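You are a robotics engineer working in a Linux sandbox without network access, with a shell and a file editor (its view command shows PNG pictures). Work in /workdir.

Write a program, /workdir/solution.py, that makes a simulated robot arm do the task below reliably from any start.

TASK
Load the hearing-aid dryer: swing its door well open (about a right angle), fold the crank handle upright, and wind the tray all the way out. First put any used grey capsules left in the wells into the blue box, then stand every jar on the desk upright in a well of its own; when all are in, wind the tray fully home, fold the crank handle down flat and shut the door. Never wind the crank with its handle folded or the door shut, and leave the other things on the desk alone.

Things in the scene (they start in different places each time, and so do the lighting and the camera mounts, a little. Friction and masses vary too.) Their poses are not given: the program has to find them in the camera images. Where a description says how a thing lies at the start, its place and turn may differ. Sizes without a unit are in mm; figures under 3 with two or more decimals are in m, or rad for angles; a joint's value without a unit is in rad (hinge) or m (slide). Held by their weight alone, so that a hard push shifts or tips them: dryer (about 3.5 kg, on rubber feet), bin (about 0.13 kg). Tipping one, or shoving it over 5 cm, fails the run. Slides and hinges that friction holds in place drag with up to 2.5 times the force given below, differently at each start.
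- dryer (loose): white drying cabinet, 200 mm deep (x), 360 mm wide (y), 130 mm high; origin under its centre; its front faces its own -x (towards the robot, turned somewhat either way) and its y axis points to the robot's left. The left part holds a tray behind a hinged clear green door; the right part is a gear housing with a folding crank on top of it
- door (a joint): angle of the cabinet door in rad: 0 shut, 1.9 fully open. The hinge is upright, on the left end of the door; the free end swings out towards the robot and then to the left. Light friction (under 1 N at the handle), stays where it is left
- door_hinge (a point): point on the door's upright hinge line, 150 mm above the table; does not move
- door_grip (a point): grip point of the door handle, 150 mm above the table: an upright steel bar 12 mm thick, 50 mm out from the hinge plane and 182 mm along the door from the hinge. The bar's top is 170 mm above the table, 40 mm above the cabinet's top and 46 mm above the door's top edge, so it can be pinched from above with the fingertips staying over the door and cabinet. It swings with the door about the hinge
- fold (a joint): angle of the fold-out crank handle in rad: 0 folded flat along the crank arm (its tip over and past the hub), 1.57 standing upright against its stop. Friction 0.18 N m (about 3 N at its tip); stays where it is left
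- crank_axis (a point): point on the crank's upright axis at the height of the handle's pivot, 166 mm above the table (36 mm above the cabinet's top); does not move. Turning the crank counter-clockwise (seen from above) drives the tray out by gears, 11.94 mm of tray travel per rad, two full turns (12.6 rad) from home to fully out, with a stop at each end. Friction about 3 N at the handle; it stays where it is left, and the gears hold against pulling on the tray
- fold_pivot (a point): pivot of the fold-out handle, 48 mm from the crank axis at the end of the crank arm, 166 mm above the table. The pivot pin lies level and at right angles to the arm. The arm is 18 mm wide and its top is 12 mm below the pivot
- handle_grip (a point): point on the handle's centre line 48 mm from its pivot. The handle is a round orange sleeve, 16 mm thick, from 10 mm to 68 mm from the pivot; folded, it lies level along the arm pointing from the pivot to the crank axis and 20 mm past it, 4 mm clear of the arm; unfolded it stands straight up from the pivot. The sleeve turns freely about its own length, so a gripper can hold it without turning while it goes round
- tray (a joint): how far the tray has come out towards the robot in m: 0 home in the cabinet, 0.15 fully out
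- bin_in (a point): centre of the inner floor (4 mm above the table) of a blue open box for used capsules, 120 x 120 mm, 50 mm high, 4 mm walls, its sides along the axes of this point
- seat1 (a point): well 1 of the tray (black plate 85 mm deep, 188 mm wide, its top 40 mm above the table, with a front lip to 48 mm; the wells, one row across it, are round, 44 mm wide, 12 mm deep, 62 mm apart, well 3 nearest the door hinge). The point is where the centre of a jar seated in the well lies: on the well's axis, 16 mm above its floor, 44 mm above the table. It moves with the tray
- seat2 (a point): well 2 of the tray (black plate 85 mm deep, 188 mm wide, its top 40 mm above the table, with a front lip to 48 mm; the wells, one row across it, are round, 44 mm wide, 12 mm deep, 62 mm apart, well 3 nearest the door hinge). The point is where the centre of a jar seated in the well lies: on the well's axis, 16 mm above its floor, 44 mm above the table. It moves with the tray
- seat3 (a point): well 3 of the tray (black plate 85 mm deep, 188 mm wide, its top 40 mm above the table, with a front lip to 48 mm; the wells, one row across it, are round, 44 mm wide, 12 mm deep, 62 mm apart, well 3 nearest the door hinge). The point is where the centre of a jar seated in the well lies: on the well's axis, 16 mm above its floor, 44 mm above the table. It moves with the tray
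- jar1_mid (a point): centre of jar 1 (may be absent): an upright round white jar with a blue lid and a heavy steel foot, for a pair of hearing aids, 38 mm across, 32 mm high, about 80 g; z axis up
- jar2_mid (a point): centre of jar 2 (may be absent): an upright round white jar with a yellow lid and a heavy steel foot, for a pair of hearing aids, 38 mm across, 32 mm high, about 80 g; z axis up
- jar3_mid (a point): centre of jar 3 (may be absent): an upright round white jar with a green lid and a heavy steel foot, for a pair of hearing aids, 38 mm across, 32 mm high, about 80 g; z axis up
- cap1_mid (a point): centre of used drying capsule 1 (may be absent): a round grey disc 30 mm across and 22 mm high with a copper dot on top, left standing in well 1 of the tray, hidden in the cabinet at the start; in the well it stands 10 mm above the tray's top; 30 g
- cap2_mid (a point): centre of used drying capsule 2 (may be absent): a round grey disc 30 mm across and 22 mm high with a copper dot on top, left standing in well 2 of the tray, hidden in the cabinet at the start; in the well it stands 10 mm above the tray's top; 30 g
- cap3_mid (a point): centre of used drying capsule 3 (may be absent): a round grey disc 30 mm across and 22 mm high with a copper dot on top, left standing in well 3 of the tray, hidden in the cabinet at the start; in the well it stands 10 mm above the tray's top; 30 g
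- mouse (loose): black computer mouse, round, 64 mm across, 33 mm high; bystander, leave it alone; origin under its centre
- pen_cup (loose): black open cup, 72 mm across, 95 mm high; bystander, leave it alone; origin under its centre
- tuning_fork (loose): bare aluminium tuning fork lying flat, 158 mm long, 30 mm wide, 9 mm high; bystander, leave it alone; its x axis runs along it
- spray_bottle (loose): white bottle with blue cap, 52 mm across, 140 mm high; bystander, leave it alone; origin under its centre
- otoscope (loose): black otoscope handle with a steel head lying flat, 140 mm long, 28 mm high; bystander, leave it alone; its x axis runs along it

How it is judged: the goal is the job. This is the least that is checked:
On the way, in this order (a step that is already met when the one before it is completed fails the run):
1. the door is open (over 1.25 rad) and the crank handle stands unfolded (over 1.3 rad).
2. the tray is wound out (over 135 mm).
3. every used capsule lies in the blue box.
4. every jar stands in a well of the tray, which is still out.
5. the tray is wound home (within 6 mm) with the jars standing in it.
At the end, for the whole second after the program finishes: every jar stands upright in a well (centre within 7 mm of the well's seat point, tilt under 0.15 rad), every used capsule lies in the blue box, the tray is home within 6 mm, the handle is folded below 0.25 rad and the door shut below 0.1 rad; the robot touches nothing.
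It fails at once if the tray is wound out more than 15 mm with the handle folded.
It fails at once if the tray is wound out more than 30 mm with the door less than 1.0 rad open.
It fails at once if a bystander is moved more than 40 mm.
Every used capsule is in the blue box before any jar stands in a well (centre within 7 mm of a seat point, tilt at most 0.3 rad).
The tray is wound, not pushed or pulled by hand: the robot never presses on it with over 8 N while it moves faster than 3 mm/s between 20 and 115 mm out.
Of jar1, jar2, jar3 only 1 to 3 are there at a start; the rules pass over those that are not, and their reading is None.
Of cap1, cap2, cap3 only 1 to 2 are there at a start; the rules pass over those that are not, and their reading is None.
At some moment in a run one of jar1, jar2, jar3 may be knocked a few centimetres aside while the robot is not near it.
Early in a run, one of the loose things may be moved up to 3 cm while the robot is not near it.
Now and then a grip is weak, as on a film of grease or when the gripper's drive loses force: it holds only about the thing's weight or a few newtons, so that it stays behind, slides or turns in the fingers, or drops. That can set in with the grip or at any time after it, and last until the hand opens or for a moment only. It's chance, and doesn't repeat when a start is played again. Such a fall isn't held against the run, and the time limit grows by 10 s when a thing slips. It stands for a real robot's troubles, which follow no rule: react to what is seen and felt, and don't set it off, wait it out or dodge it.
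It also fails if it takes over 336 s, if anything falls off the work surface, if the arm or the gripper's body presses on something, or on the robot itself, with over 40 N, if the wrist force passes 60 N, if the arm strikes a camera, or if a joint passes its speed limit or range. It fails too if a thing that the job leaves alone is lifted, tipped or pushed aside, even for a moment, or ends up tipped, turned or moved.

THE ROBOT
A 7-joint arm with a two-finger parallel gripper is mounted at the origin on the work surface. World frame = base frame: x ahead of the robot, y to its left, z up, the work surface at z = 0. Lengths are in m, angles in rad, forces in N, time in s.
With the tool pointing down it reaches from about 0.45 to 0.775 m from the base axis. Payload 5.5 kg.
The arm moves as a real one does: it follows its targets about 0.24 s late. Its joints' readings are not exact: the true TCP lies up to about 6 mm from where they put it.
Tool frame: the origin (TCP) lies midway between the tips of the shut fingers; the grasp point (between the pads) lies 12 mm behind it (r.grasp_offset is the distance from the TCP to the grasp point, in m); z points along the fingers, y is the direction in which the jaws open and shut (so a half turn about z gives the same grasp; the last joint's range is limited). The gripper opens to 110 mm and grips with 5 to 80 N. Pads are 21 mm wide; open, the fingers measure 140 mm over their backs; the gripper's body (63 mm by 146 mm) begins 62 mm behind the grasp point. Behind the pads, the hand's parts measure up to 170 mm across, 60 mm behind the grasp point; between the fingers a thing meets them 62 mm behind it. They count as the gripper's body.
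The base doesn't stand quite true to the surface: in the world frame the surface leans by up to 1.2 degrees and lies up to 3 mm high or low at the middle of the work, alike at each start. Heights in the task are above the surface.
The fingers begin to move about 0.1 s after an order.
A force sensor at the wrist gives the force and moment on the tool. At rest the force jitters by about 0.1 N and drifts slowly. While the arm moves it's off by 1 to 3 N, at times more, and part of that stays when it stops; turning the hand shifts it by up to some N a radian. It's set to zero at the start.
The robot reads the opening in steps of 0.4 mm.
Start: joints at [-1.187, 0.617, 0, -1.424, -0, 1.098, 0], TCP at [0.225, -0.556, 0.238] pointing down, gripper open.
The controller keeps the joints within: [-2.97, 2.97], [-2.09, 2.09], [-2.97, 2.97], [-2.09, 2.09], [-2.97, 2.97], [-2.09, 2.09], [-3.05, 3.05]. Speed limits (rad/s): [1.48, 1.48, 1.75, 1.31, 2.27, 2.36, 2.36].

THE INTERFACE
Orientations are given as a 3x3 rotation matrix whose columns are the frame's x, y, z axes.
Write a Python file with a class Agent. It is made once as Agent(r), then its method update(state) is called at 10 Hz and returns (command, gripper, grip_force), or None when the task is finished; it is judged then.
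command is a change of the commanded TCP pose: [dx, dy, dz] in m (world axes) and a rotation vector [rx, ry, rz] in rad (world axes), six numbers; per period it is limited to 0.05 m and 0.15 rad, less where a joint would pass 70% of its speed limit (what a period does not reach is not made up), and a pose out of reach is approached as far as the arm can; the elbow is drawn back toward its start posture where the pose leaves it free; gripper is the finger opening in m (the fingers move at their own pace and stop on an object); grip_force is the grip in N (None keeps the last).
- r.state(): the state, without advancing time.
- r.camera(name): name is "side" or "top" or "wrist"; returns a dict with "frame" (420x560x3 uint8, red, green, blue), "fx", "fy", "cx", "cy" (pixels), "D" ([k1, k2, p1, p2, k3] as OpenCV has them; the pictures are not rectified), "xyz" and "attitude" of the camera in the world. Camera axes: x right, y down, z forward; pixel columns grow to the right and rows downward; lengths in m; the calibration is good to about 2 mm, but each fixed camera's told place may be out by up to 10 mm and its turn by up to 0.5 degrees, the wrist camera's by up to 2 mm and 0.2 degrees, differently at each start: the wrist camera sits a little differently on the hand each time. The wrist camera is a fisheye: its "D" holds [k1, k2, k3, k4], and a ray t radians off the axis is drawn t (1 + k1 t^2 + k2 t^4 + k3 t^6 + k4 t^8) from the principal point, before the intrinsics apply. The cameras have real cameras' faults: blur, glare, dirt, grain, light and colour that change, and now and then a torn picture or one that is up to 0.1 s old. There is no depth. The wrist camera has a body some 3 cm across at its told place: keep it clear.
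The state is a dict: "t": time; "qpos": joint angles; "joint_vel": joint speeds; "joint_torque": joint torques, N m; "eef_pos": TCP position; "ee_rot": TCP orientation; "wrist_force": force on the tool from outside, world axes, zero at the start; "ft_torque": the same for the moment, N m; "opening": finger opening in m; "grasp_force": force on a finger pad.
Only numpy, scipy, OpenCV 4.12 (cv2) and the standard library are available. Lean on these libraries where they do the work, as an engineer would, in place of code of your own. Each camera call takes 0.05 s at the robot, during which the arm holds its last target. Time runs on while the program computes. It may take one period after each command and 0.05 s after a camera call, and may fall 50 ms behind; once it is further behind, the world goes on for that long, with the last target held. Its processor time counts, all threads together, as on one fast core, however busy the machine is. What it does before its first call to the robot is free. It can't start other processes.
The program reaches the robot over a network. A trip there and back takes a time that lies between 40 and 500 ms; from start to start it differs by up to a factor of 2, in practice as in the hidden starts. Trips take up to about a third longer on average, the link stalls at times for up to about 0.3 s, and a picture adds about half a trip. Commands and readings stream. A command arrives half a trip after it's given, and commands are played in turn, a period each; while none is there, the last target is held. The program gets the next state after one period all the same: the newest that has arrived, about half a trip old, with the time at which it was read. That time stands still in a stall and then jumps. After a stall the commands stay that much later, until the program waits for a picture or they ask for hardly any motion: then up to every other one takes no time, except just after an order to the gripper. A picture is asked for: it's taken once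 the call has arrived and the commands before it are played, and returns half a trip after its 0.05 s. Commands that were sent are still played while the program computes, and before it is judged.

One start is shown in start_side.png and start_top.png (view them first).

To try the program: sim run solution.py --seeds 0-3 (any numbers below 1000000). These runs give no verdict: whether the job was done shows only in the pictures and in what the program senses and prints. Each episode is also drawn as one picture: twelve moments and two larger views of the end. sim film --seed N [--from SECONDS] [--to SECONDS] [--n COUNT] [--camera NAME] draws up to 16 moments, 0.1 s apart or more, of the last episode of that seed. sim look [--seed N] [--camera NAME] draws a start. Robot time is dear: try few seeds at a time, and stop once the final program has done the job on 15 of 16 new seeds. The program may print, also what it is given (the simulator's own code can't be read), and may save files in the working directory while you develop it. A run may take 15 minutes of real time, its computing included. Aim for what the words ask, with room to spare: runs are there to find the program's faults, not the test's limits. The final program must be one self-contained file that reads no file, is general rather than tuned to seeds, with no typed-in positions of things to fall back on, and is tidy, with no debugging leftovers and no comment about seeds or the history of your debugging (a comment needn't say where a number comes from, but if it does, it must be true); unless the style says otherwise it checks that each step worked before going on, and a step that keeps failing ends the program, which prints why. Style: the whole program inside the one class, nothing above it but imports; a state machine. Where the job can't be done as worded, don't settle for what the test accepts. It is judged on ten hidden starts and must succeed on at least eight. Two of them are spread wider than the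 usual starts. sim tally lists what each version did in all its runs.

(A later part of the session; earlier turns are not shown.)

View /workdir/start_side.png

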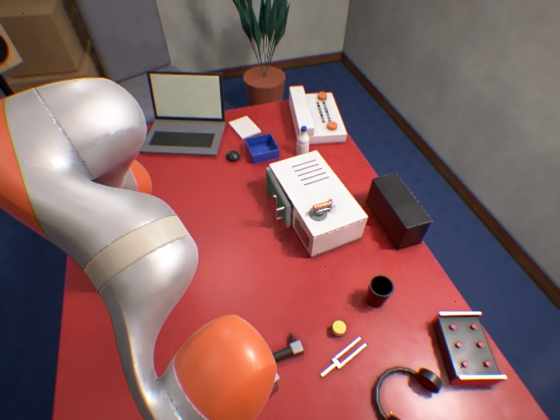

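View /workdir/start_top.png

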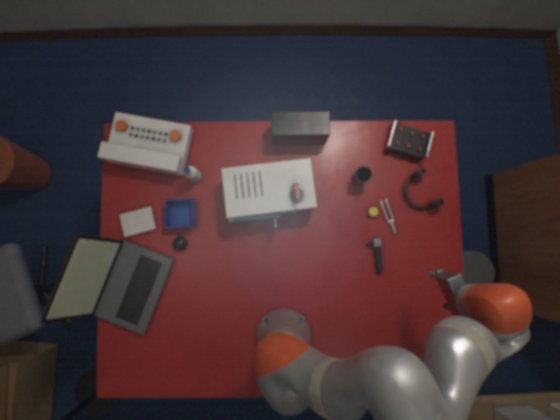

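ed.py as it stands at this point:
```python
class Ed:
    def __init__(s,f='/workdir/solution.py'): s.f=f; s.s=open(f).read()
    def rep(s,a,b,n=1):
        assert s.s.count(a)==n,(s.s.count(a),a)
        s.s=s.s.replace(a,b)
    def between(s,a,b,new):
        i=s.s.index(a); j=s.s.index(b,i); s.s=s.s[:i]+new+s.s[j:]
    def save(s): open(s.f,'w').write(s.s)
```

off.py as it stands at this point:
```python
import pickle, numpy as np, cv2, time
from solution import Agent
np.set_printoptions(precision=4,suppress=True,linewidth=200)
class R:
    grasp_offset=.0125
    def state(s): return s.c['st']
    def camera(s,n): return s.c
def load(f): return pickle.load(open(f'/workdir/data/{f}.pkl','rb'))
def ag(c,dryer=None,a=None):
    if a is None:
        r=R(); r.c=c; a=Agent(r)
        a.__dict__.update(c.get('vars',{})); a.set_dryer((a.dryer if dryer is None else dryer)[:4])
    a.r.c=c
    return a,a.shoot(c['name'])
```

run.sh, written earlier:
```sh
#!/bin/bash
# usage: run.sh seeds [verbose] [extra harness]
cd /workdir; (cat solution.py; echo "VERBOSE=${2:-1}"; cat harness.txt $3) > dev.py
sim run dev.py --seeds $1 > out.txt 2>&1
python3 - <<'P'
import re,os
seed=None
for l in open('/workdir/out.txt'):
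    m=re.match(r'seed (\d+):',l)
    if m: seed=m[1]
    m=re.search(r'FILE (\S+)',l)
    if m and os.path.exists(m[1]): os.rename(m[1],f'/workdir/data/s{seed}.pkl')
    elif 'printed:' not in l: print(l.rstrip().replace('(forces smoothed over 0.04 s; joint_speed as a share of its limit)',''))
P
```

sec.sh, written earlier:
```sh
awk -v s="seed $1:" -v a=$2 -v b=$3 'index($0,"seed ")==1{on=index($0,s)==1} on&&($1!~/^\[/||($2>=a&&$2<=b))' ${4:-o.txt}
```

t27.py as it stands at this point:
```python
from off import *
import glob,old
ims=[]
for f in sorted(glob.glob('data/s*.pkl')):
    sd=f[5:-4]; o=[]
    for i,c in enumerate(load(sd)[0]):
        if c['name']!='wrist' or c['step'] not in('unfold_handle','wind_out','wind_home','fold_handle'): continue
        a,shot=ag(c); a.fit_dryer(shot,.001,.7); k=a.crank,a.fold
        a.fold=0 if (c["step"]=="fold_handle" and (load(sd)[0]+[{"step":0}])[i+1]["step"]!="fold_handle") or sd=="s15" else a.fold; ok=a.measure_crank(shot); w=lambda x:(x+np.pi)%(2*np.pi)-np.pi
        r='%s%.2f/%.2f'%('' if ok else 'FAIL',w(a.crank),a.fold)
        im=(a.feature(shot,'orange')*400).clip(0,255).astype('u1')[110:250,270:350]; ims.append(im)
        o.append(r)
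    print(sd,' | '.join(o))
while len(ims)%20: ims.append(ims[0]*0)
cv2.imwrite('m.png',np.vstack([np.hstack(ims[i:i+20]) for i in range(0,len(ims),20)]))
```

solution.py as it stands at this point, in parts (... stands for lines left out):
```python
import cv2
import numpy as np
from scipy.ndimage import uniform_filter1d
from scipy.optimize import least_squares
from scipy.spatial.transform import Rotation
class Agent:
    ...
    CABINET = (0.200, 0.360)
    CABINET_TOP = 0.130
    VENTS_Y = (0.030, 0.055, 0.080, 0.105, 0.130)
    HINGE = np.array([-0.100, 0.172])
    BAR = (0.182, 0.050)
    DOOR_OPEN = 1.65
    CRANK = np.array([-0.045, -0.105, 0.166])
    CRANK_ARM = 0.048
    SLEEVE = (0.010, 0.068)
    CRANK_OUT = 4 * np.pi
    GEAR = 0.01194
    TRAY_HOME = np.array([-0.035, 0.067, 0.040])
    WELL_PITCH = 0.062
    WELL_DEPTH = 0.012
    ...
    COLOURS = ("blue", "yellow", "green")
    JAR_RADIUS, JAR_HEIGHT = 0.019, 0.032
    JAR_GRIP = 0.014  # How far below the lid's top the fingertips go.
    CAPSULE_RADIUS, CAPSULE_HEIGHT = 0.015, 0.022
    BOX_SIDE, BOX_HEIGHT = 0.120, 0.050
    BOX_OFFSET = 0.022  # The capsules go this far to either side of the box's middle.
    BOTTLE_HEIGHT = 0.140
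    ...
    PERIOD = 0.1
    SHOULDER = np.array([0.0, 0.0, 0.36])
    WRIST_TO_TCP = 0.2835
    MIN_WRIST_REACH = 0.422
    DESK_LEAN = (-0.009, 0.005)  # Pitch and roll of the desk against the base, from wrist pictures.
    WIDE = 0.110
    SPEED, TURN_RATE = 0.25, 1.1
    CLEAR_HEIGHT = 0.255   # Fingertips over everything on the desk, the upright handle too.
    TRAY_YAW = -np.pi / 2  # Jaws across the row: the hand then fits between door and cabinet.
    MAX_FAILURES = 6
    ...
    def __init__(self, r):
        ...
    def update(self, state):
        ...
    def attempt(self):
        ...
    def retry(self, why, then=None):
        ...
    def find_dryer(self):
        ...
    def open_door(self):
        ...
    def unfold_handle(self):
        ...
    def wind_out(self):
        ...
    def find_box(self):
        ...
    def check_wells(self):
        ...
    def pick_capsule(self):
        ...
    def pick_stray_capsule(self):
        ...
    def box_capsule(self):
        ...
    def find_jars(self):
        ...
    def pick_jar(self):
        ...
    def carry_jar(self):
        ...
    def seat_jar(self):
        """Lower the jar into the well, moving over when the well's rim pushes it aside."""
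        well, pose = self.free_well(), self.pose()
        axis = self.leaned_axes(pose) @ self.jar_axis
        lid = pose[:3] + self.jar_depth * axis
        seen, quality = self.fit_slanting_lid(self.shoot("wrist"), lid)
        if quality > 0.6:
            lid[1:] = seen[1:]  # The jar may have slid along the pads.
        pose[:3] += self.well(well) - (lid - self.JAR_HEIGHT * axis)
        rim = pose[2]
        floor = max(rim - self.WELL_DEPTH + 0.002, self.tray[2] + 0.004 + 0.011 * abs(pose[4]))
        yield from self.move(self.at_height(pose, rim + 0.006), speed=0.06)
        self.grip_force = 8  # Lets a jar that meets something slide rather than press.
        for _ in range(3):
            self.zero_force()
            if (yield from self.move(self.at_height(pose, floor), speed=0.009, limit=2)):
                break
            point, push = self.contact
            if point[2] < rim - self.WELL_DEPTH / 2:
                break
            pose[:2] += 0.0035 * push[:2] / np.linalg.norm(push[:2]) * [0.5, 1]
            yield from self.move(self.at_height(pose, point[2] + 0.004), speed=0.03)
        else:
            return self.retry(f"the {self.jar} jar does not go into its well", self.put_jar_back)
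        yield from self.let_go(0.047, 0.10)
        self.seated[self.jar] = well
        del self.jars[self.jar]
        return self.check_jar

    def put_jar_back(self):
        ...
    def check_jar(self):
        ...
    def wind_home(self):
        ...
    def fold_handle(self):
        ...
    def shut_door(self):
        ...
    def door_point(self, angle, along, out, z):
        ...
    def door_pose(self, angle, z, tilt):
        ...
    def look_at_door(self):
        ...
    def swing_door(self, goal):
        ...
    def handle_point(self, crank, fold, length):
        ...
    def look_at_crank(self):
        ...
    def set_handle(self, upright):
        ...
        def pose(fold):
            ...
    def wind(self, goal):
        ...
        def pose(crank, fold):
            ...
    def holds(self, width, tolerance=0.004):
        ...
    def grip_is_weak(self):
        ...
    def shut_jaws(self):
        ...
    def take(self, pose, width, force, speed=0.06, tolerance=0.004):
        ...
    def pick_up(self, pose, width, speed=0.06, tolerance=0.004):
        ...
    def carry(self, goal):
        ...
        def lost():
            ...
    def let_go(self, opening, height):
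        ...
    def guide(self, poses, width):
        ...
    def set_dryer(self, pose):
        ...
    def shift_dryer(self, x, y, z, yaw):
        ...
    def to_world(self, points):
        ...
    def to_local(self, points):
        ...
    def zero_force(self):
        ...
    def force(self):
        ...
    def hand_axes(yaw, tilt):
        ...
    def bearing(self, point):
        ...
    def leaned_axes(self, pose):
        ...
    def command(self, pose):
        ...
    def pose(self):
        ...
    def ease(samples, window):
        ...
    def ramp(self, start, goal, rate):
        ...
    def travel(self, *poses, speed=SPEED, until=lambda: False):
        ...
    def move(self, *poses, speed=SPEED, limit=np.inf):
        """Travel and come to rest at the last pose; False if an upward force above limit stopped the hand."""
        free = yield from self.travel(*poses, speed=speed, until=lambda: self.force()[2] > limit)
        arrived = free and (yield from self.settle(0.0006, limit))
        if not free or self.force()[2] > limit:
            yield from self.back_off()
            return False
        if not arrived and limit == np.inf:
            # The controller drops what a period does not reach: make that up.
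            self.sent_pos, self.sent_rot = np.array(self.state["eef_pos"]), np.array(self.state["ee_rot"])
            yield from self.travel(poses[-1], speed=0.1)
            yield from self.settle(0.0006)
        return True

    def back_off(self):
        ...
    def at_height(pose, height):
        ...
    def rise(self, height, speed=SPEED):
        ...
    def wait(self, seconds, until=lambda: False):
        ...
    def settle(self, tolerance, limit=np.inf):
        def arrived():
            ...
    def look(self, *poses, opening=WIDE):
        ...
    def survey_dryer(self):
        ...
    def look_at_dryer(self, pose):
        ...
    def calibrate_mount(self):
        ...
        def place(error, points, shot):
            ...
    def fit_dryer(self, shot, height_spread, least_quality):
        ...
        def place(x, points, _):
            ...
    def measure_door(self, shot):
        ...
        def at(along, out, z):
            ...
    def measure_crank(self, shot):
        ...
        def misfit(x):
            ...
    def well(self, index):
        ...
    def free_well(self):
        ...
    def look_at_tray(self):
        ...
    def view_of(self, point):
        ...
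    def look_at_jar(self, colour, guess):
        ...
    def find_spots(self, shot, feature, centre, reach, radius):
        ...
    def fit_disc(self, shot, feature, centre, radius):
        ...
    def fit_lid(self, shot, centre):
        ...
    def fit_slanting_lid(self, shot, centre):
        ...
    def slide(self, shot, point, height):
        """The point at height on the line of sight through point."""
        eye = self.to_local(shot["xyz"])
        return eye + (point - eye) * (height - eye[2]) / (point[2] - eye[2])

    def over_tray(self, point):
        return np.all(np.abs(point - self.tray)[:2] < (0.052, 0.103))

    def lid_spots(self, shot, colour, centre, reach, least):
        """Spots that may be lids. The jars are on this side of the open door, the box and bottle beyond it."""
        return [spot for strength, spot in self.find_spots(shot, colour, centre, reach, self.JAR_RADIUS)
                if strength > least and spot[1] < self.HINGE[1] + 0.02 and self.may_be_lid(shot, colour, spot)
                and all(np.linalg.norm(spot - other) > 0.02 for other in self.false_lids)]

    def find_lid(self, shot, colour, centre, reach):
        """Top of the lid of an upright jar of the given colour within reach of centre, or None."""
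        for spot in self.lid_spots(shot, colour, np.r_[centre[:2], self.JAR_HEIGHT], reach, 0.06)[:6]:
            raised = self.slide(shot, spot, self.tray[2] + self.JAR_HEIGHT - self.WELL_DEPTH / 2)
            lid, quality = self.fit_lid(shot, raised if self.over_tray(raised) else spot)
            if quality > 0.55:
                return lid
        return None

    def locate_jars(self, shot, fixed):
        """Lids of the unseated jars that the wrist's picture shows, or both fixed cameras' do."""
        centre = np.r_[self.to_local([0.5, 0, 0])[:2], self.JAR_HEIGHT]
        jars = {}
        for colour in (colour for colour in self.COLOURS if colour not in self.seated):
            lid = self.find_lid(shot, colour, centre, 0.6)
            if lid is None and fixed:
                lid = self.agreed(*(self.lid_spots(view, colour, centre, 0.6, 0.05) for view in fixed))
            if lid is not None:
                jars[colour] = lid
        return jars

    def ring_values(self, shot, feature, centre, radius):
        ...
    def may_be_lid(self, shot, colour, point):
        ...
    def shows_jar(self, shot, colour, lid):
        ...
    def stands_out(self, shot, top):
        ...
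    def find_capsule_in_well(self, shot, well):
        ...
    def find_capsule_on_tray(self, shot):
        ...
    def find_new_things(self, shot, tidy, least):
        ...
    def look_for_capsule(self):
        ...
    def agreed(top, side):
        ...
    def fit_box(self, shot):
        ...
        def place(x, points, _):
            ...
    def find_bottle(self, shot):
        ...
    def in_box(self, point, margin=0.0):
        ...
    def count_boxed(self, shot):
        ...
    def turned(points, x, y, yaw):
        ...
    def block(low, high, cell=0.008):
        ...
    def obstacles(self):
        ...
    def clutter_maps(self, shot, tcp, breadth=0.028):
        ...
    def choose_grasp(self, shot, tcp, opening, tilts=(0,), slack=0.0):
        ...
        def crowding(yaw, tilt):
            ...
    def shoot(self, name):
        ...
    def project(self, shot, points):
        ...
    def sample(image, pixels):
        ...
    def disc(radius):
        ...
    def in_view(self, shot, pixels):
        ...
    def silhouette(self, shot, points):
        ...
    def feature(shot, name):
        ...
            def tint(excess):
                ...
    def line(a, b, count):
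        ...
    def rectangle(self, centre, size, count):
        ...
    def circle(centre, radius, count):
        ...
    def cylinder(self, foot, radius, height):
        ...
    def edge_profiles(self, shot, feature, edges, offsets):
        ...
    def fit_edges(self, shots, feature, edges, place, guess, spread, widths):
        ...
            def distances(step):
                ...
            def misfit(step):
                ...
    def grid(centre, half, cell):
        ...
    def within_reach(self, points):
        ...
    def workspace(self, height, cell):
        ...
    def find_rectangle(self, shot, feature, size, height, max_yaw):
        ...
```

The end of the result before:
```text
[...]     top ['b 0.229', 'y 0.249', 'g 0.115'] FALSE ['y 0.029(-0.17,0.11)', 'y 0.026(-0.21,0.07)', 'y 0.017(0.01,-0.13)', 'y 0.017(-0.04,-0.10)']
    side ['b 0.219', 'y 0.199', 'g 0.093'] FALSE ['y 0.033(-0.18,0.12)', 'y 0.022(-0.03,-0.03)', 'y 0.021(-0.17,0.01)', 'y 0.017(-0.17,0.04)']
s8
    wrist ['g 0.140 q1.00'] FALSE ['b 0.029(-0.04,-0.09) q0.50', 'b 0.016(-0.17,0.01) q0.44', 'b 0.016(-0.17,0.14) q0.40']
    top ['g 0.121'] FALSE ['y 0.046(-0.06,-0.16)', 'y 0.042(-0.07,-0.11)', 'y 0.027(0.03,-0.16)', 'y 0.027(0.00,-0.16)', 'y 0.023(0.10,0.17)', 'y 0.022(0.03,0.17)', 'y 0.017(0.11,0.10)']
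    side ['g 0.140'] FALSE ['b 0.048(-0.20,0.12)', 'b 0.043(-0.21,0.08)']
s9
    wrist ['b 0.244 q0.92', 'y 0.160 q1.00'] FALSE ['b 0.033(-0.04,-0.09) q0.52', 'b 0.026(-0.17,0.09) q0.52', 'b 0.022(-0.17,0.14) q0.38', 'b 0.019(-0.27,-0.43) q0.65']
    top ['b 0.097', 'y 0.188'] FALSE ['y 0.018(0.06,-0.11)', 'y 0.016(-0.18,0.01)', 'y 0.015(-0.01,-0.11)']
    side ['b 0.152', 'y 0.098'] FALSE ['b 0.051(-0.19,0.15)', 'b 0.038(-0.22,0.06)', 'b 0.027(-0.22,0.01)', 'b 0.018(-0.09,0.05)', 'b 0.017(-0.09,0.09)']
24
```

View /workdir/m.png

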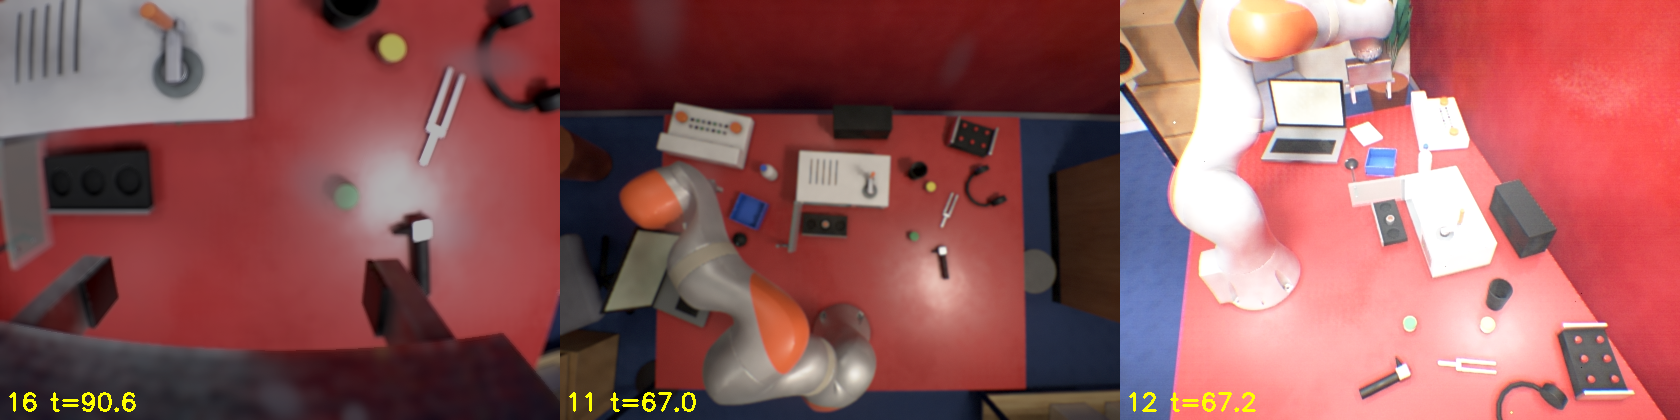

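```bash
cd /workdir && grep -n "def lid_spots" -A32 solution.py && python3 - <<'E'
from ed import Ed
e=Ed()
e.between('''    def lid_spots(self''','''    def find_lid(''','''    def lid_spots(self, shot, colour, centre, reach):
        """Spots that may be lids: (strength as a multiple of the least that counts, point), best first."""
        spots = []
        for strength, spot in self.find_spots(shot, colour, centre, reach, self.JAR_RADIUS):
            on_cabinet = np.all(2 * np.abs(self.slide(shot, spot, self.CABINET_TOP)[:2]) < self.CABINET)
            beyond_door = spot[1] > self.HINGE[1] + 0.02  # The blue things there are the box and the bottle.
            refuted = any(np.linalg.norm(spot - other) < 0.02 for other in self.false_lids)
            # Bare metal looks bluish, and the tray takes on any tint. Elsewhere a faint tint will do.
            least = 0.06 if colour == "blue" or self.over_tray(spot) else 0.018
            if strength > least and not (on_cabinet or beyond_door or refuted):
                spots.append((strength / least, spot))
        return [(strength, spot) for strength, spot in spots if self.may_be_lid(shot, colour, spot)]

''')
e.rep("for spot in self.lid_spots(shot, colour, np.r_[centre[:2], self.JAR_HEIGHT], reach, 0.06)[:6]:","for _, spot in self.lid_spots(shot, colour, np.r_[centre[:2], self.JAR_HEIGHT], reach)[:6]:")
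e.rep('''                lid = self.agreed(*(self.lid_spots(view, colour, centre, 0.6, 0.05) for view in fixed))
''','''                top, side = (self.lid_spots(view, colour, centre, 0.6) for view in fixed)
                clear = (spot for strength, spot in top + side if strength > 2)
                lid = next(clear, self.agreed([spot for _, spot in top], [spot for _, spot in side]))
''')
e.rep('''"""Lids of the unseated jars that the wrist's picture shows, or both fixed cameras' do."""''','''"""Lids of the unseated jars: seen by the wrist camera, clearly by a fixed one, or faintly by both."""''')
e.rep("rim - self.WELL_DEPTH + 0.002,","rim - self.WELL_DEPTH + 0.003,")
e.save()
E
cat > t31.py <<'E'
from off import *
import glob
for f in sorted(glob.glob('data/s*.pkl')):
    sd=f[5:-4]; shots,log=load(sd)
    W=[c for c in shots if c['name']=='wrist' and c['step']=='find_jars']
    if not W: continue
    a,shot=ag(W[0]); a.seated={}
    fx=[ag(c,a=a)[1] for c in shots if c['name']!='wrist' and c['step'] in('find_box','find_jars')][-2:]
    J=a.locate_jars(shot,fx)
    centre = np.r_[a.to_local([0.5, 0, 0])[:2], a.JAR_HEIGHT]
    F=[(v['name'],k,round(float(s),1),p[:2].round(2).tolist()) for v in [shot]+fx for k in a.COLOURS for s,p in a.lid_spots(v,k,centre,.6) if k not in J or np.linalg.norm(p-J[k])>.03]
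    later=[]
    for c in W[1:2]:
        b,sh=ag(c); later.append(list(b.locate_jars(sh,[])))
    print(sd,list(J),'later',later,'false',F)
    # would the outline test accept the otoscope's head?
    heads=[p for s,p in a.find_spots(shot,'light',np.array([-.25,-.42,.032]),.14,.016) if s>.2 and all(np.linalg.norm(p-l)>.03 for l in J.values())]
    for c in shots:
        if c['step']=='pick_jar' and c['st']['opening']>.1:
            b,sh=ag(c)
            for h in heads[:1]:
                px=b.project(sh,h)
                if 90<px[0]<470 and 40<px[1]<260:
                    o,q=b.fit_lid(sh,h); print('      head',h[:2],round(q,2),b.shows_jar(sh,'blue',o))
E
python3 t31.py
```

```text
915:    def lid_spots(self, shot, colour, centre, reach, least):
916-        """Spots that may be lids. The jars are on this side of the open door, the box and bottle beyond it."""
917-        return [spot for strength, spot in self.find_spots(shot, colour, centre, reach, self.JAR_RADIUS)
918-                if strength > least and spot[1] < self.HINGE[1] + 0.02 and self.may_be_lid(shot, colour, spot)
919-                and all(np.linalg.norm(spot - other) > 0.02 for other in self.false_lids)]
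920-
921-    def find_lid(self, shot, colour, centre, reach):
922-        """Top of the lid of an upright jar of the given colour within reach of centre, or None."""
923-        for spot in self.lid_spots(shot, colour, np.r_[centre[:2], self.JAR_HEIGHT], reach, 0.06)[:6]:
924-            raised = self.slide(shot, spot, self.tray[2] + self.JAR_HEIGHT - self.WELL_DEPTH / 2)
925-            lid, quality = self.fit_lid(shot, raised if self.over_tray(raised) else spot)
926-            if quality > 0.55:
927-                return lid
928-        return None
929-
930-    def locate_jars(self, shot, fixed):
931-        """Lids of the unseated jars that the wrist's picture shows, or both fixed cameras' do."""
932-        centre = np.r_[self.to_local([0.5, 0, 0])[:2], self.JAR_HEIGHT]
933-        jars = {}
934-        for colour in (colour for colour in self.COLOURS if colour not in self.seated):
935-            lid = self.find_lid(shot, colour, centre, 0.6)
936-            if lid is None and fixed:
937-                lid = self.agreed(*(self.lid_spots(view, colour, centre, 0.6, 0.05) for view in fixed))
938-            if lid is not None:
939-                jars[colour] = lid
940-        return jars
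941-
942-    def ring_values(self, shot, feature, centre, radius):
943-        return self.sample(self.feature(shot, feature), self.project(shot, self.circle(centre, radius, 24)))
944-
945-    def may_be_lid(self, shot, colour, point):
946-        """Whether point is neither black nor of another lid's colour."""
947-        tints = {name: np.median(self.ring_values(shot, name, point, 0.008)) for name in self.COLOURS}
s0 ['blue'] later [[]] false []
      head [-0.292 -0.388] 0.54 True
s1 ['blue'] later [[]] false []
s10 ['yellow'] later [[]] false []
s104 ['yellow', 'green'] later [['green']] false []
s12 ['green'] later [[]] false []
s13 ['blue', 'yellow', 'green'] later [['blue', 'yellow']] false []
s14 ['blue', 'yellow', 'green'] later [['yellow']] false []
s15 ['yellow', 'green'] later [['yellow']] false []
s16 ['blue', 'yellow', 'green'] later [] false []
s17 ['blue'] later [[]] false []
s18 ['yellow'] later [[]] false []
s3 ['blue', 'yellow', 'green'] later [] false [('top', 'yellow', 1.1, [-0.16, 0.1]), ('top', 'yellow', 3.1, [-0.1, 0.09]), ('top', 'yellow', 2.9, [-0.1, 0.13]), ('top', 'yellow', 2.9, [-0.1, 0.06]), ('top', 'yellow', 2.0, [-0.1, -0.0])]
      head [-0.252 -0.418] 0.44 True
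s4 ['blue', 'green'] later [[]] false []
      head [-0.234 -0.426] 0.38 True
s5 ['yellow', 'green'] later [[]] false [('top', 'blue', 1.2, [-0.22, 0.14])]
s6 ['green'] later [[]] false []
      head [-0.16  -0.376] 0.33 True
s7 ['blue', 'yellow', 'green'] later [] false []
      head [-0.204 -0.388] 0.44 True
      head [-0.204 -0.388] 0.5 True
      head [-0.204 -0.388] 0.46 True
s8 ['green'] later [[]] false []
      head [-0.308 -0.48 ] 0.33 True
s9 ['blue', 'yellow'] later [[]] false []
      head [-0.262 -0.434] 0.35 True
```

```bash
cd /workdir && python3 - <<'E'
from ed import Ed
e=Ed()
e.rep('''            on_cabinet = np.all(2 * np.abs(self.slide(shot, spot, self.CABINET_TOP)[:2]) < self.CABINET)
''','''            on_cabinet = any(np.all(np.abs(point[:2]) - margin < np.divide(self.CABINET, 2))
                             for point, margin in ((spot, 0.012), (self.slide(shot, spot, self.CABINET_TOP), 0)))
''')
e.rep('''            # Bare metal looks bluish, and the tray takes on any tint. Elsewhere a faint tint will do.
            least = 0.06 if colour == "blue" or self.over_tray(spot) else 0.018
''','''            # Bare metal looks bluish, and tray and door take on any tint. Elsewhere a faint tint will do.
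            least = 0.06 if colour == "blue" or spot[1] > self.tray[1] - 0.11 else 0.018
''')
e.rep('''            on_cabinet = any(np.all(np.abs(point[:2]) - margin < np.divide(self.CABINET, 2))
                             for point, margin in ((spot, 0.012), (self.slide(shot, spot, self.CABINET_TOP), 0)))
''','''            sight = np.abs(spot) - 0.012, np.abs(self.slide(shot, spot, self.CABINET_TOP))
            on_cabinet = any(np.all(2 * point[:2] < self.CABINET) for point in sight)
''')
e.save()
E
python3 -m pyflakes solution.py; awk 'length>112{print NR": "length}' solution.py; python3 t31.py | grep -v head; ./run.sh 104 1 stop.txt > o.txt; bash sec.sh 104 88 150 | grep -v 'spots blue'
```

```text
s0 ['blue'] later [[]] false []
s1 ['blue'] later [[]] false []
s10 ['yellow'] later [[]] false []
s104 ['yellow', 'green'] later [['green']] false []
s12 ['green'] later [[]] false []
s13 ['blue', 'yellow', 'green'] later [['blue', 'yellow']] false []
s14 ['blue', 'yellow', 'green'] later [['yellow']] false []
s15 ['yellow', 'green'] later [['yellow']] false []
s16 ['blue', 'yellow', 'green'] later [] false []
s17 ['blue'] later [[]] false []
s18 ['yellow'] later [[]] false []
s3 ['blue', 'yellow', 'green'] later [] false [('top', 'yellow', 1.1, [-0.16, 0.1])]
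s4 ['blue', 'green'] later [[]] false []
s5 ['yellow', 'green'] later [[]] false [('top', 'blue', 1.2, [-0.22, 0.14])]
s6 ['green'] later [[]] false []
s7 ['blue', 'yellow', 'green'] later [] false []
s8 ['green'] later [[]] false []
s9 ['blue', 'yellow'] later [[]] false []
seed 104: ran (144.18 s, 1.9 s of it while the program computed)
  peaks : {'wrist_N': 18.24, 'joint_speed': 0.62}
       [15] 88.2 fit tray [-0.186   0.0678  0.0389] 0.95
       [15] 88.2 spots orange []
       [15] 88.2 spots orange []
       [15] 88.2 spots orange []
       [15] 88.2 -> find_jars
       [16] 91.4 spots yellow [(0.25, [0.004, -0.377, 0.032]), (0.01, [-0.046, -0.149, 0.032])]
       [16] 91.4 fit None [ 0.0041 -0.3774  0.0197] 1.0
       [16] 91.4 spots green [(0.04, [-0.212, -0.317, 0.032])]
       [16] 91.4 fit None [-0.2127 -0.3161  0.0186] 0.92
       [16] 91.4 -> pick_jar
       [17] 97.4 spots green [(0.16, [-0.213, -0.314, 0.032])]
       [17] 97.4 fit None [-0.2123 -0.3141  0.0191] 1.0
       [17] 97.4 grasp (array([-0.2123, -0.3141,  0.018 , -1.5708,  0.    ]), np.float32(0.0))
       [18] 99.5 fit None [-0.2114 -0.3141  0.0329  0.0188] 1.0
       [18] 101.8 take None 0.0376 20.0 [-0.2  0.2  1. ]
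       [18] 103.1 -> carry_jar
       [19] 107.4 fit None [-0.1865  0.1299  0.0958  0.018 ] 1.0
       [19] 107.4 -> seat_jar
       [19] 110.6 guarded True [-0.186   0.1296  0.0492] [ 0.  -0.3 -0.1] peak 0.6
       [19] 111.6 -> check_jar
       [20] 113.5 fit tray [-0.1859  0.0676  0.0387] 0.92
       [20] 113.5 fit None [-0.1869  0.1288  0.0196] 0.79
       [20] 113.5 -> pick_jar
       [21] 117.5 spots yellow [(0.24, [0.007, -0.375, 0.032])]
       [21] 117.5 fit None [ 0.0049 -0.376   0.0198] 1.0
       [21] 117.5 grasp (array([ 0.0049, -0.376 ,  0.018 , -2.2253,  0.    ]), np.float32(0.0))
       [22] 120.7 fit None [ 0.0054 -0.3757  0.0344  0.0192] 1.0
       [22] 122.9 take None 0.0372 20.0 [-0.2  0.1  0.9]
       [22] 124.3 -> carry_jar
       [23] 129.9 fit None [-0.1862  0.0677  0.0959  0.0184] 1.0
       [23] 129.9 -> seat_jar
       [23] 133.2 guarded False [-0.1859  0.0675  0.0532] [0.1 0.1 0.2] peak 19.7
       [23] 135.6 guarded False [-0.1876  0.0666  0.0518] [ 0.1 -0.  -0.1] peak 18.9
       [23] 136.6 -> check_jar
       [24] 138.4 fit tray [-0.186   0.0675  0.0386] 0.92
       [24] 138.4 fit None [-0.1869  0.1288  0.0196] 0.79
       [24] 138.4 fit None [-0.188   0.0672  0.0199] 1.0
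       [24] 138.4 -> find_jars
    END OF TEST
       [27] 142.7 -> wind_home
       [27] 142.8 -> None
```

```bash
cd /workdir && python3 - <<'E'
from off import *
sh,log=load('s104'); a,_=ag(sh[23])
for st,sp,n,j,g in log:
    if 132.2<st['t']<133.3 or 134.6<st['t']<135.7: print(round(st['t'],2),a.to_local(st['eef_pos']),round(st['opening'],4),round(st['grasp_force'],1),np.round(st['wrist_force']@a.axes,1),np.round(st['ft_torque'],2))
ims=[]
for i in (18,19,22,23):
    c=sh[i]; a,shot=ag(c); p=a.to_local(c['st']['eef_pos'])
    lid=p+[0,0,.014] if c['step']=='seat_jar' else a.jars[a.jar]
    im=cv2.resize(c['frame'][:,:,::-1],None,fx=3,fy=3)
    for pp in a.project(shot,a.circle(lid,0.019,24)[:,0]): cv2.circle(im,tuple(int(3*v+1) for v in pp),1,(255,0,0))
    ims.append(im[450:1050,640:1040])
cv2.imwrite('m.png',np.hstack(ims))
E
```

View /workdir/m.png

```text
132.27 [-0.186   0.0675  0.0556] 0.0376 8.0 [-0.3 -0.4 -1.3] [-0.02  0.01 -0.  ]
132.37 [-0.186   0.0675  0.0548] 0.0376 8.0 [-0.2 -0.7 -1. ] [-0.01  0.01 -0.01]
132.47 [-0.186   0.0675  0.0539] 0.0376 8.0 [-0.4 -0.4 -1. ] [-0.01  0.01  0.  ]
132.57 [-0.186   0.0675  0.053 ] 0.0376 8.0 [-0.1 -0.6 -0.9] [-0.02  0.01 -0.01]
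132.68 [-0.1859  0.0675  0.0522] 0.0376 8.0 [-2.6 -1.7 16.7] [-0.18  0.6   0.  ]
132.77 [-0.1859  0.0675  0.0516] 0.0376 8.0 [-3.1 -1.2 17.5] [-0.08  0.74  0.02]
132.85 [-0.1859  0.0675  0.051 ] 0.0376 8.0 [-3.2 -1.2 18.1] [-0.05  0.76 -0.  ]
132.97 [-0.1859  0.0675  0.0513] 0.0376 8.0 [-0.9 -0.5  0.3] [ 0.01  0.12 -0.01]
133.06 [-0.1859  0.0675  0.052 ] 0.0376 8.0 [-0.3 -0.6 -1.1] [ 0. -0.  0.]
133.17 [-0.1859  0.0675  0.0526] 0.0376 8.0 [-0.3 -0.3 -1.1] [-0.01  0.01 -0.01]
133.27 [-0.1859  0.0675  0.0529] 0.0376 8.0 [-0.1 -0.5 -1. ] [ 0.    0.01 -0.01]
134.67 [-0.1876  0.0665  0.0539] 0.0376 8.0 [-0.1 -0.5 -1. ] [-0.01 -0.01 -0.01]
134.76 [-0.1876  0.0665  0.0531] 0.0376 8.0 [-0.4 -0.4 -1. ] [-0.01  0.01 -0.  ]
134.85 [-0.1876  0.0665  0.0523] 0.0376 8.0 [-0.2 -0.1 -1.2] [-0.01 -0.   -0.  ]
134.95 [-0.1876  0.0665  0.0515] 0.0376 8.0 [-0.1 -0.2 -1.1] [-0.    0.01 -0.01]
135.06 [-0.1876  0.0666  0.0508] 0.0376 8.0 [-3.6 -0.9 17.8] [-0.05  0.75  0.  ]
135.17 [-0.1876  0.0666  0.0502] 0.0376 8.0 [-3.4 -0.8 16.8] [-0.    0.76  0.01]
135.26 [-0.1876  0.0666  0.0499] 0.0376 8.0 [-3.3 -0.8 16.6] [0.01 0.65 0.  ]
135.36 [-0.1876  0.0666  0.0502] 0.0376 8.0 [-1.  -0.9  2.1] [-0.02  0.22 -0.  ]
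135.47 [-0.1876  0.0666  0.0508] 0.0376 8.0 [-0.  -0.6 -0.9] [-0.02 -0.    0.01]
135.55 [-0.1876  0.0666  0.0512] 0.0376 8.0 [ 0.1 -0.2 -0.8] [-0.01 -0.01 -0.01]
135.67 [-0.1876  0.0666  0.0515] 0.0376 8.0 [ 0.1 -0.3 -0.9] [-0.01  0.01  0.  ]
```

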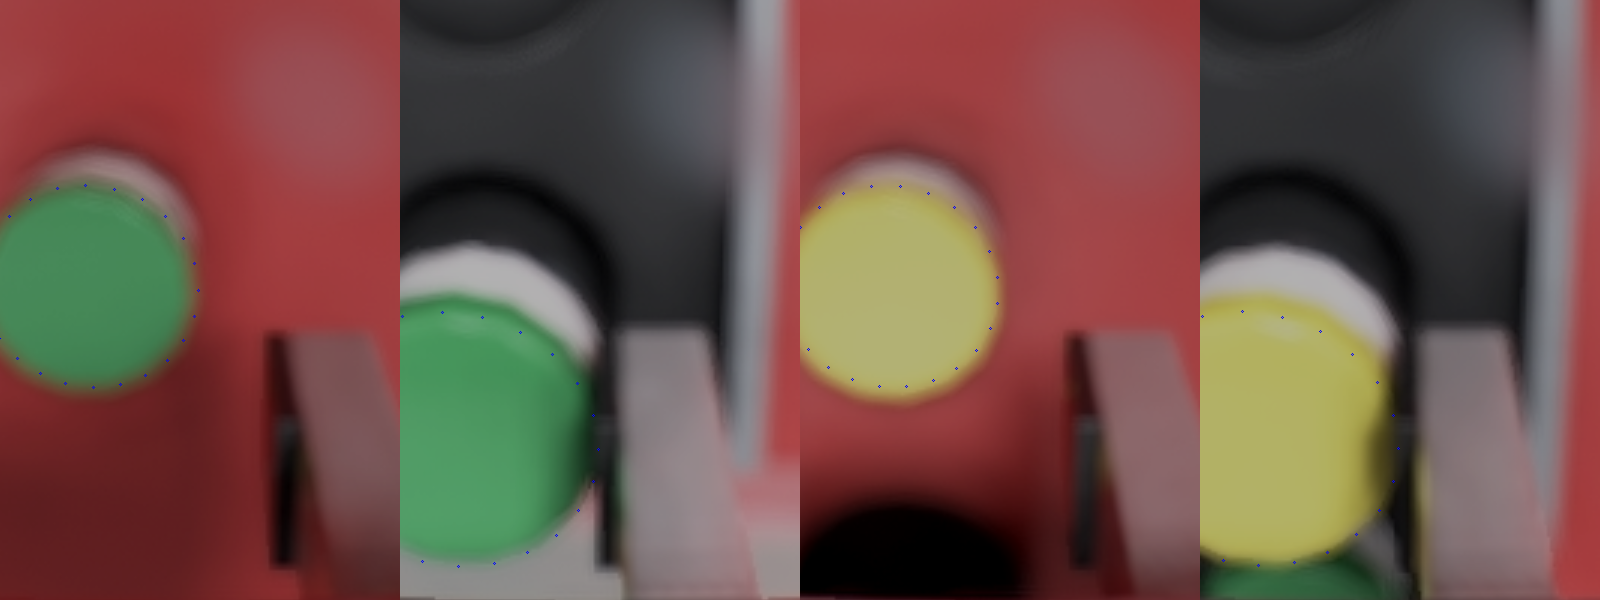

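```bash
cd /workdir && python3 - <<'E'
from ed import Ed
e=Ed()
e.rep('''        yield from self.move(self.at_height(pose, rim + 0.006), speed=0.06)
        self.grip_force = 8  #''','''        yield from self.move(self.at_height(pose, rim + 0.008), speed=0.06)
        self.grip_force = 6  #''')
e.rep('''            self.sent_pos, self.sent_rot = np.array(self.state["eef_pos"]), np.array(self.state["ee_rot"])
            yield from self.travel(poses[-1], speed=0.1)
            yield from self.settle(0.0006)
        return True
''','''            self.adopt_pose()
            yield from self.travel(poses[-1], speed=0.1)
            if not (yield from self.settle(0.0006)):
                self.adopt_pose()  # The pose is out of reach.
        return True

    def adopt_pose(self):
        """Count further commands from where the hand has come to rest."""
        self.sent_pos, self.sent_rot = np.array(self.state["eef_pos"]), np.array(self.state["ee_rot"])
''')
e.save()
E
python3 -m pyflakes solution.py; sed -n 236,345p solution.py; sed -n 408,445p solution.py; sed -n 915,985p solution.py
```

```text
        self.failures.clear()
        return self.find_jars if self.boxed == self.capsule_count == 2 else self.check_wells

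    def find_jars(self):
        """Search the desk, each time from another side, for jars that are not in a well."""
        x, y = ((-0.16, -0.20), (-0.11, -0.08), (-0.19, -0.03))[self.searches % 3]
        self.searches += 1
        yield from self.rise(self.CLEAR_HEIGHT)
        self.survey = yield from self.look([x, y, 0.40, 0, 0])
        self.jars = self.locate_jars(self.survey, self.tidy_fixed if self.searches == 1 else [])
        missing = self.known_jars - {*self.jars, *self.seated}
        if missing:
            return self.retry(f"the {missing.pop()} jar is hidden or has fallen over")
        if self.jars:
            return self.pick_jar
        return self.wind_home if self.seated else self.retry("no jar is to be seen")

    def pick_jar(self):
        self.jar = min(self.jars, key=lambda colour: np.linalg.norm(self.jars[colour] - self.tray))
        yield from self.rise(self.CLEAR_HEIGHT)
        shot, lid = yield from self.look_at_jar(self.jar, self.jars[self.jar])
        if lid is None:
            if self.jar not in self.known_jars:
                self.false_lids.append(self.jars[self.jar])
            return self.retry(f"the {self.jar} jar is not where it seemed to be", self.find_jars)
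        self.known_jars.add(self.jar)
        self.jars[self.jar] = lid
        opening = 0.056
        pose, crowding = self.choose_grasp(shot, lid - [0, 0, self.JAR_GRIP], opening, (0, 0.4))
        if crowding == np.inf:
            return self.retry(f"there is no room to grip the {self.jar} jar")
        # The slanting view from close by shows that the jar is still there, and how high it stands.
        shot = yield from self.look(self.at_height(pose, 0.18), pose + [0, 0, 0.055, 0, 0], opening=opening)
        closer, quality = self.fit_slanting_lid(shot, lid)
        if quality > 0.6 and np.linalg.norm(closer - lid) < 0.006:
            pose[:3] += closer - lid
            lid = closer
        elif not self.shows_jar(shot, self.jar, lid):
            return self.retry(f"the {self.jar} jar has moved")
        if self.over_tray(lid):
            pose[2] = max(pose[2], self.tray[2] + 0.012)
        else:
            self.jar_origin = pose
        self.jar_depth = lid[2] - pose[2]
        fault = yield from self.pick_up(pose, 2 * self.JAR_RADIUS)
        # The pads square the jar up in the jaws' direction only.
        self.jar_axis = self.leaned_axes(pose)[2] * [1, 0, 1]
        return self.retry(fault) if fault else self.carry_jar

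    def carry_jar(self):
        """Bring the jar, upright, over the farthest free well."""
        tilt = max(np.arcsin(self.jar_axis[0]), -0.12)  # Any less would lean the hand on the door.
        if not (yield from self.carry(np.r_[self.well(self.free_well()), self.TRAY_YAW, tilt])):
            return self.retry(f"the {self.jar} jar slipped from the fingers", self.find_jars)
        return self.seat_jar

    def seat_jar(self):
        """Lower the jar into the well, moving over when the well's rim pushes it aside."""
        well, pose = self.free_well(), self.pose()
        axis = self.leaned_axes(pose) @ self.jar_axis
        lid = pose[:3] + self.jar_depth * axis
        seen, quality = self.fit_slanting_lid(self.shoot("wrist"), lid)
        if quality > 0.6:
            lid[1:] = seen[1:]  # The jar may have slid along the pads.
        pose[:3] += self.well(well) - (lid - self.JAR_HEIGHT * axis)
        rim = pose[2]
        floor = max(rim - self.WELL_DEPTH + 0.003, self.tray[2] + 0.004 + 0.011 * abs(pose[4]))
        yield from self.move(self.at_height(pose, rim + 0.008), speed=0.06)
        self.grip_force = 6  # Lets a jar that meets something slide rather than press.
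        for _ in range(3):
            self.zero_force()
            if (yield from self.move(self.at_height(pose, floor), speed=0.009, limit=2)):
                break
            point, push = self.contact
            if point[2] < rim - self.WELL_DEPTH / 2:
                break
            pose[:2] += 0.0035 * push[:2] / np.linalg.norm(push[:2]) * [0.5, 1]
            yield from self.move(self.at_height(pose, point[2] + 0.004), speed=0.03)
        else:
            return self.retry(f"the {self.jar} jar does not go into its well", self.put_jar_back)
        yield from self.let_go(0.047, 0.10)
        self.seated[self.jar] = well
        del self.jars[self.jar]
        return self.check_jar

    def put_jar_back(self):
        """Stand a jar that sits askew in the fingers on the desk, to grip it afresh."""
        if not (yield from self.carry(self.jar_origin)):
            return self.retry(f"the {self.jar} jar slipped from the fingers", self.find_jars)
        yield from self.move(self.jar_origin + [0, 0, 0.02, 0, 0], speed=0.06)
        self.zero_force()
        yield from self.move(self.jar_origin, speed=0.012, limit=2)
        yield from self.let_go(0.056, 0.10)
        self.jars[self.jar] = self.jar_origin[:3] + [0, 0, self.JAR_GRIP]
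        return self.pick_jar

    def check_jar(self):
        shot = yield from self.look_at_tray()
        if not shot:
            return self.retry("the tray is not recognised")
        for colour, well in self.seated.items():
            seat = self.well(well) + [0, 0, self.JAR_HEIGHT - self.WELL_DEPTH]
            lid, quality = self.fit_lid(shot, seat)
            askew = quality > 0.6 and np.linalg.norm(lid - seat) > 0.0055
            if askew or not self.shows_jar(shot, colour, seat):
                del self.seated[colour]
                self.jars[colour] = seat
                return self.retry(f"the {colour} jar is not seated", self.pick_jar)
        self.failures.clear()
        if self.jars:
        return self.CRANK + [reach * np.cos(crank), reach * np.sin(crank), length * np.sin(fold)]

    def look_at_crank(self):
        """Measure the crank from where its handle shows against the cabinet's top."""
        x, y, _ = self.CRANK + 1.7 * (self.handle_point(self.crank, 0, 0) - self.handle_point(0, 0, 0))
        aside = (0.04, -0.07)[self.attempt() % 2]  # Another view gets round glare and dirt.
        shot = yield from self.look_at_dryer([x, y + aside, 0.29, 0, 0])
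        return shot is not None and self.measure_crank(shot)

    def set_handle(self, upright):
        if not (yield from self.look_at_crank()):
            return "the crank is not recognised"
        yaw = (self.crank + np.pi / 2) % np.pi - np.pi / 2
        goal, beyond = (np.pi / 2, 0.055) if upright else (0.0, -0.02)
        # The sleeve swivels between the pads about its tip, so the hand follows the tip's arc.
        offset = [0.003 * np.cos(self.crank), 0.003 * np.sin(self.crank), -0.008]

        def pose(fold):
            return np.r_[self.handle_point(self.crank, fold, self.SLEEVE[1]) + offset, yaw, 0]

        if self.fold < 0.75:  # The angle is hard to see here: reach lower after each miss.
            self.fold = max(self.fold - min(0.06 * self.attempt(), 0.18), 0)
        self.jaws = 0.045
        yield from self.move(pose(self.fold) + [0, 0, 0.04, 0, 0])
        fault = yield from self.take(pose(self.fold), 0.016, 12)
        if not fault:
            angles = self.ramp(self.fold, goal + beyond, 0.5)
            fault, i = yield from self.guide([pose(a) for a in angles], 0.016)
            self.fold = angles[i]
        yield from self.let_go(0.045, self.CLEAR_HEIGHT)
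        if not (yield from self.look_at_crank()):
            return "the crank is not recognised"
        if abs(self.fold - goal) > 0.15:
            return fault or f"the handle stays at {self.fold:.2f} rad"
        return None

    def wind(self, goal):
        if self.fold < 1.4:
        return eye + (point - eye) * (height - eye[2]) / (point[2] - eye[2])

    def over_tray(self, point):
        return np.all(np.abs(point - self.tray)[:2] < (0.052, 0.103))

    def lid_spots(self, shot, colour, centre, reach):
        """Spots that may be lids: (strength as a multiple of the least that counts, point), best first."""
        spots = []
        for strength, spot in self.find_spots(shot, colour, centre, reach, self.JAR_RADIUS):
            sight = np.abs(spot) - 0.012, np.abs(self.slide(shot, spot, self.CABINET_TOP))
            on_cabinet = any(np.all(2 * point[:2] < self.CABINET) for point in sight)
            beyond_door = spot[1] > self.HINGE[1] + 0.02  # The blue things there are the box and the bottle.
            refuted = any(np.linalg.norm(spot - other) < 0.02 for other in self.false_lids)
            # Bare metal looks bluish, and tray and door take on any tint. Elsewhere a faint tint will do.
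            least = 0.06 if colour == "blue" or spot[1] > self.tray[1] - 0.11 else 0.018
            if strength > least and not (on_cabinet or beyond_door or refuted):
                spots.append((strength / least, spot))
        return [(strength, spot) for strength, spot in spots if self.may_be_lid(shot, colour, spot)]

    def find_lid(self, shot, colour, centre, reach):
        """Top of the lid of an upright jar of the given colour within reach of centre, or None."""
        for _, spot in self.lid_spots(shot, colour, np.r_[centre[:2], self.JAR_HEIGHT], reach)[:6]:
            raised = self.slide(shot, spot, self.tray[2] + self.JAR_HEIGHT - self.WELL_DEPTH / 2)
            lid, quality = self.fit_lid(shot, raised if self.over_tray(raised) else spot)
            if quality > 0.55:
                return lid
        return None

    def locate_jars(self, shot, fixed):
        """Lids of the unseated jars: seen by the wrist camera, clearly by a fixed one, or faintly by both."""
        centre = np.r_[self.to_local([0.5, 0, 0])[:2], self.JAR_HEIGHT]
        jars = {}
        for colour in (colour for colour in self.COLOURS if colour not in self.seated):
            lid = self.find_lid(shot, colour, centre, 0.6)
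            if lid is None and fixed:
                top, side = (self.lid_spots(view, colour, centre, 0.6) for view in fixed)
                clear = (spot for strength, spot in top + side if strength > 2)
                lid = next(clear, self.agreed([spot for _, spot in top], [spot for _, spot in side]))
            if lid is not None:
                jars[colour] = lid
        return jars

    def ring_values(self, shot, feature, centre, radius):
        return self.sample(self.feature(shot, feature), self.project(shot, self.circle(centre, radius, 24)))

    def may_be_lid(self, shot, colour, point):
        """Whether point is neither black nor of another lid's colour."""
        tints = {name: np.median(self.ring_values(shot, name, point, 0.008)) for name in self.COLOURS}
        desk = np.percentile(self.feature(shot, "light")[shot["clear"]], 30)
        light = np.median(self.ring_values(shot, "light", point, 0.008))
        return light > desk - 0.2 and tints[colour] > max(tints.values()) - 0.1

    def shows_jar(self, shot, colour, lid):
        """Whether the jar, however bleached by glare, covers the tray or the red desk at lid."""
        if np.percentile(self.ring_values(shot, colour, lid, 0.014), 5) > 0.2:
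            return True
        if self.over_tray(lid):
            return self.may_be_lid(shot, colour, lid) and self.stands_out(shot, lid)
        return self.may_be_lid(shot, colour, lid) and self.ring_values(shot, "red", lid, 0.014).max() < 0.2

    def stands_out(self, shot, top):
        """Whether something lighter than the black plate around it has its top there."""
        plate = self.tray + self.block((-0.036, -0.088, 0), (0.036, 0.088, 0), 0.004)
        distance = np.linalg.norm(plate - self.slide(shot, top, self.tray[2]), axis=1)
        near = plate[(distance > 0.026) & (distance < 0.042)]
        around = self.sample(self.feature(shot, "light"), self.project(shot, near[None]))
        return np.median(self.ring_values(shot, "light", top, 0.007)) - np.percentile(around, 65) > 0.15

    def find_capsule_in_well(self, shot, well):
        top = self.well(well) + [0, 0, self.CAPSULE_HEIGHT - self.WELL_DEPTH]
        for strength, spot in self.find_spots(shot, "orange", top, 0.009, 0.009)[:1]:
```

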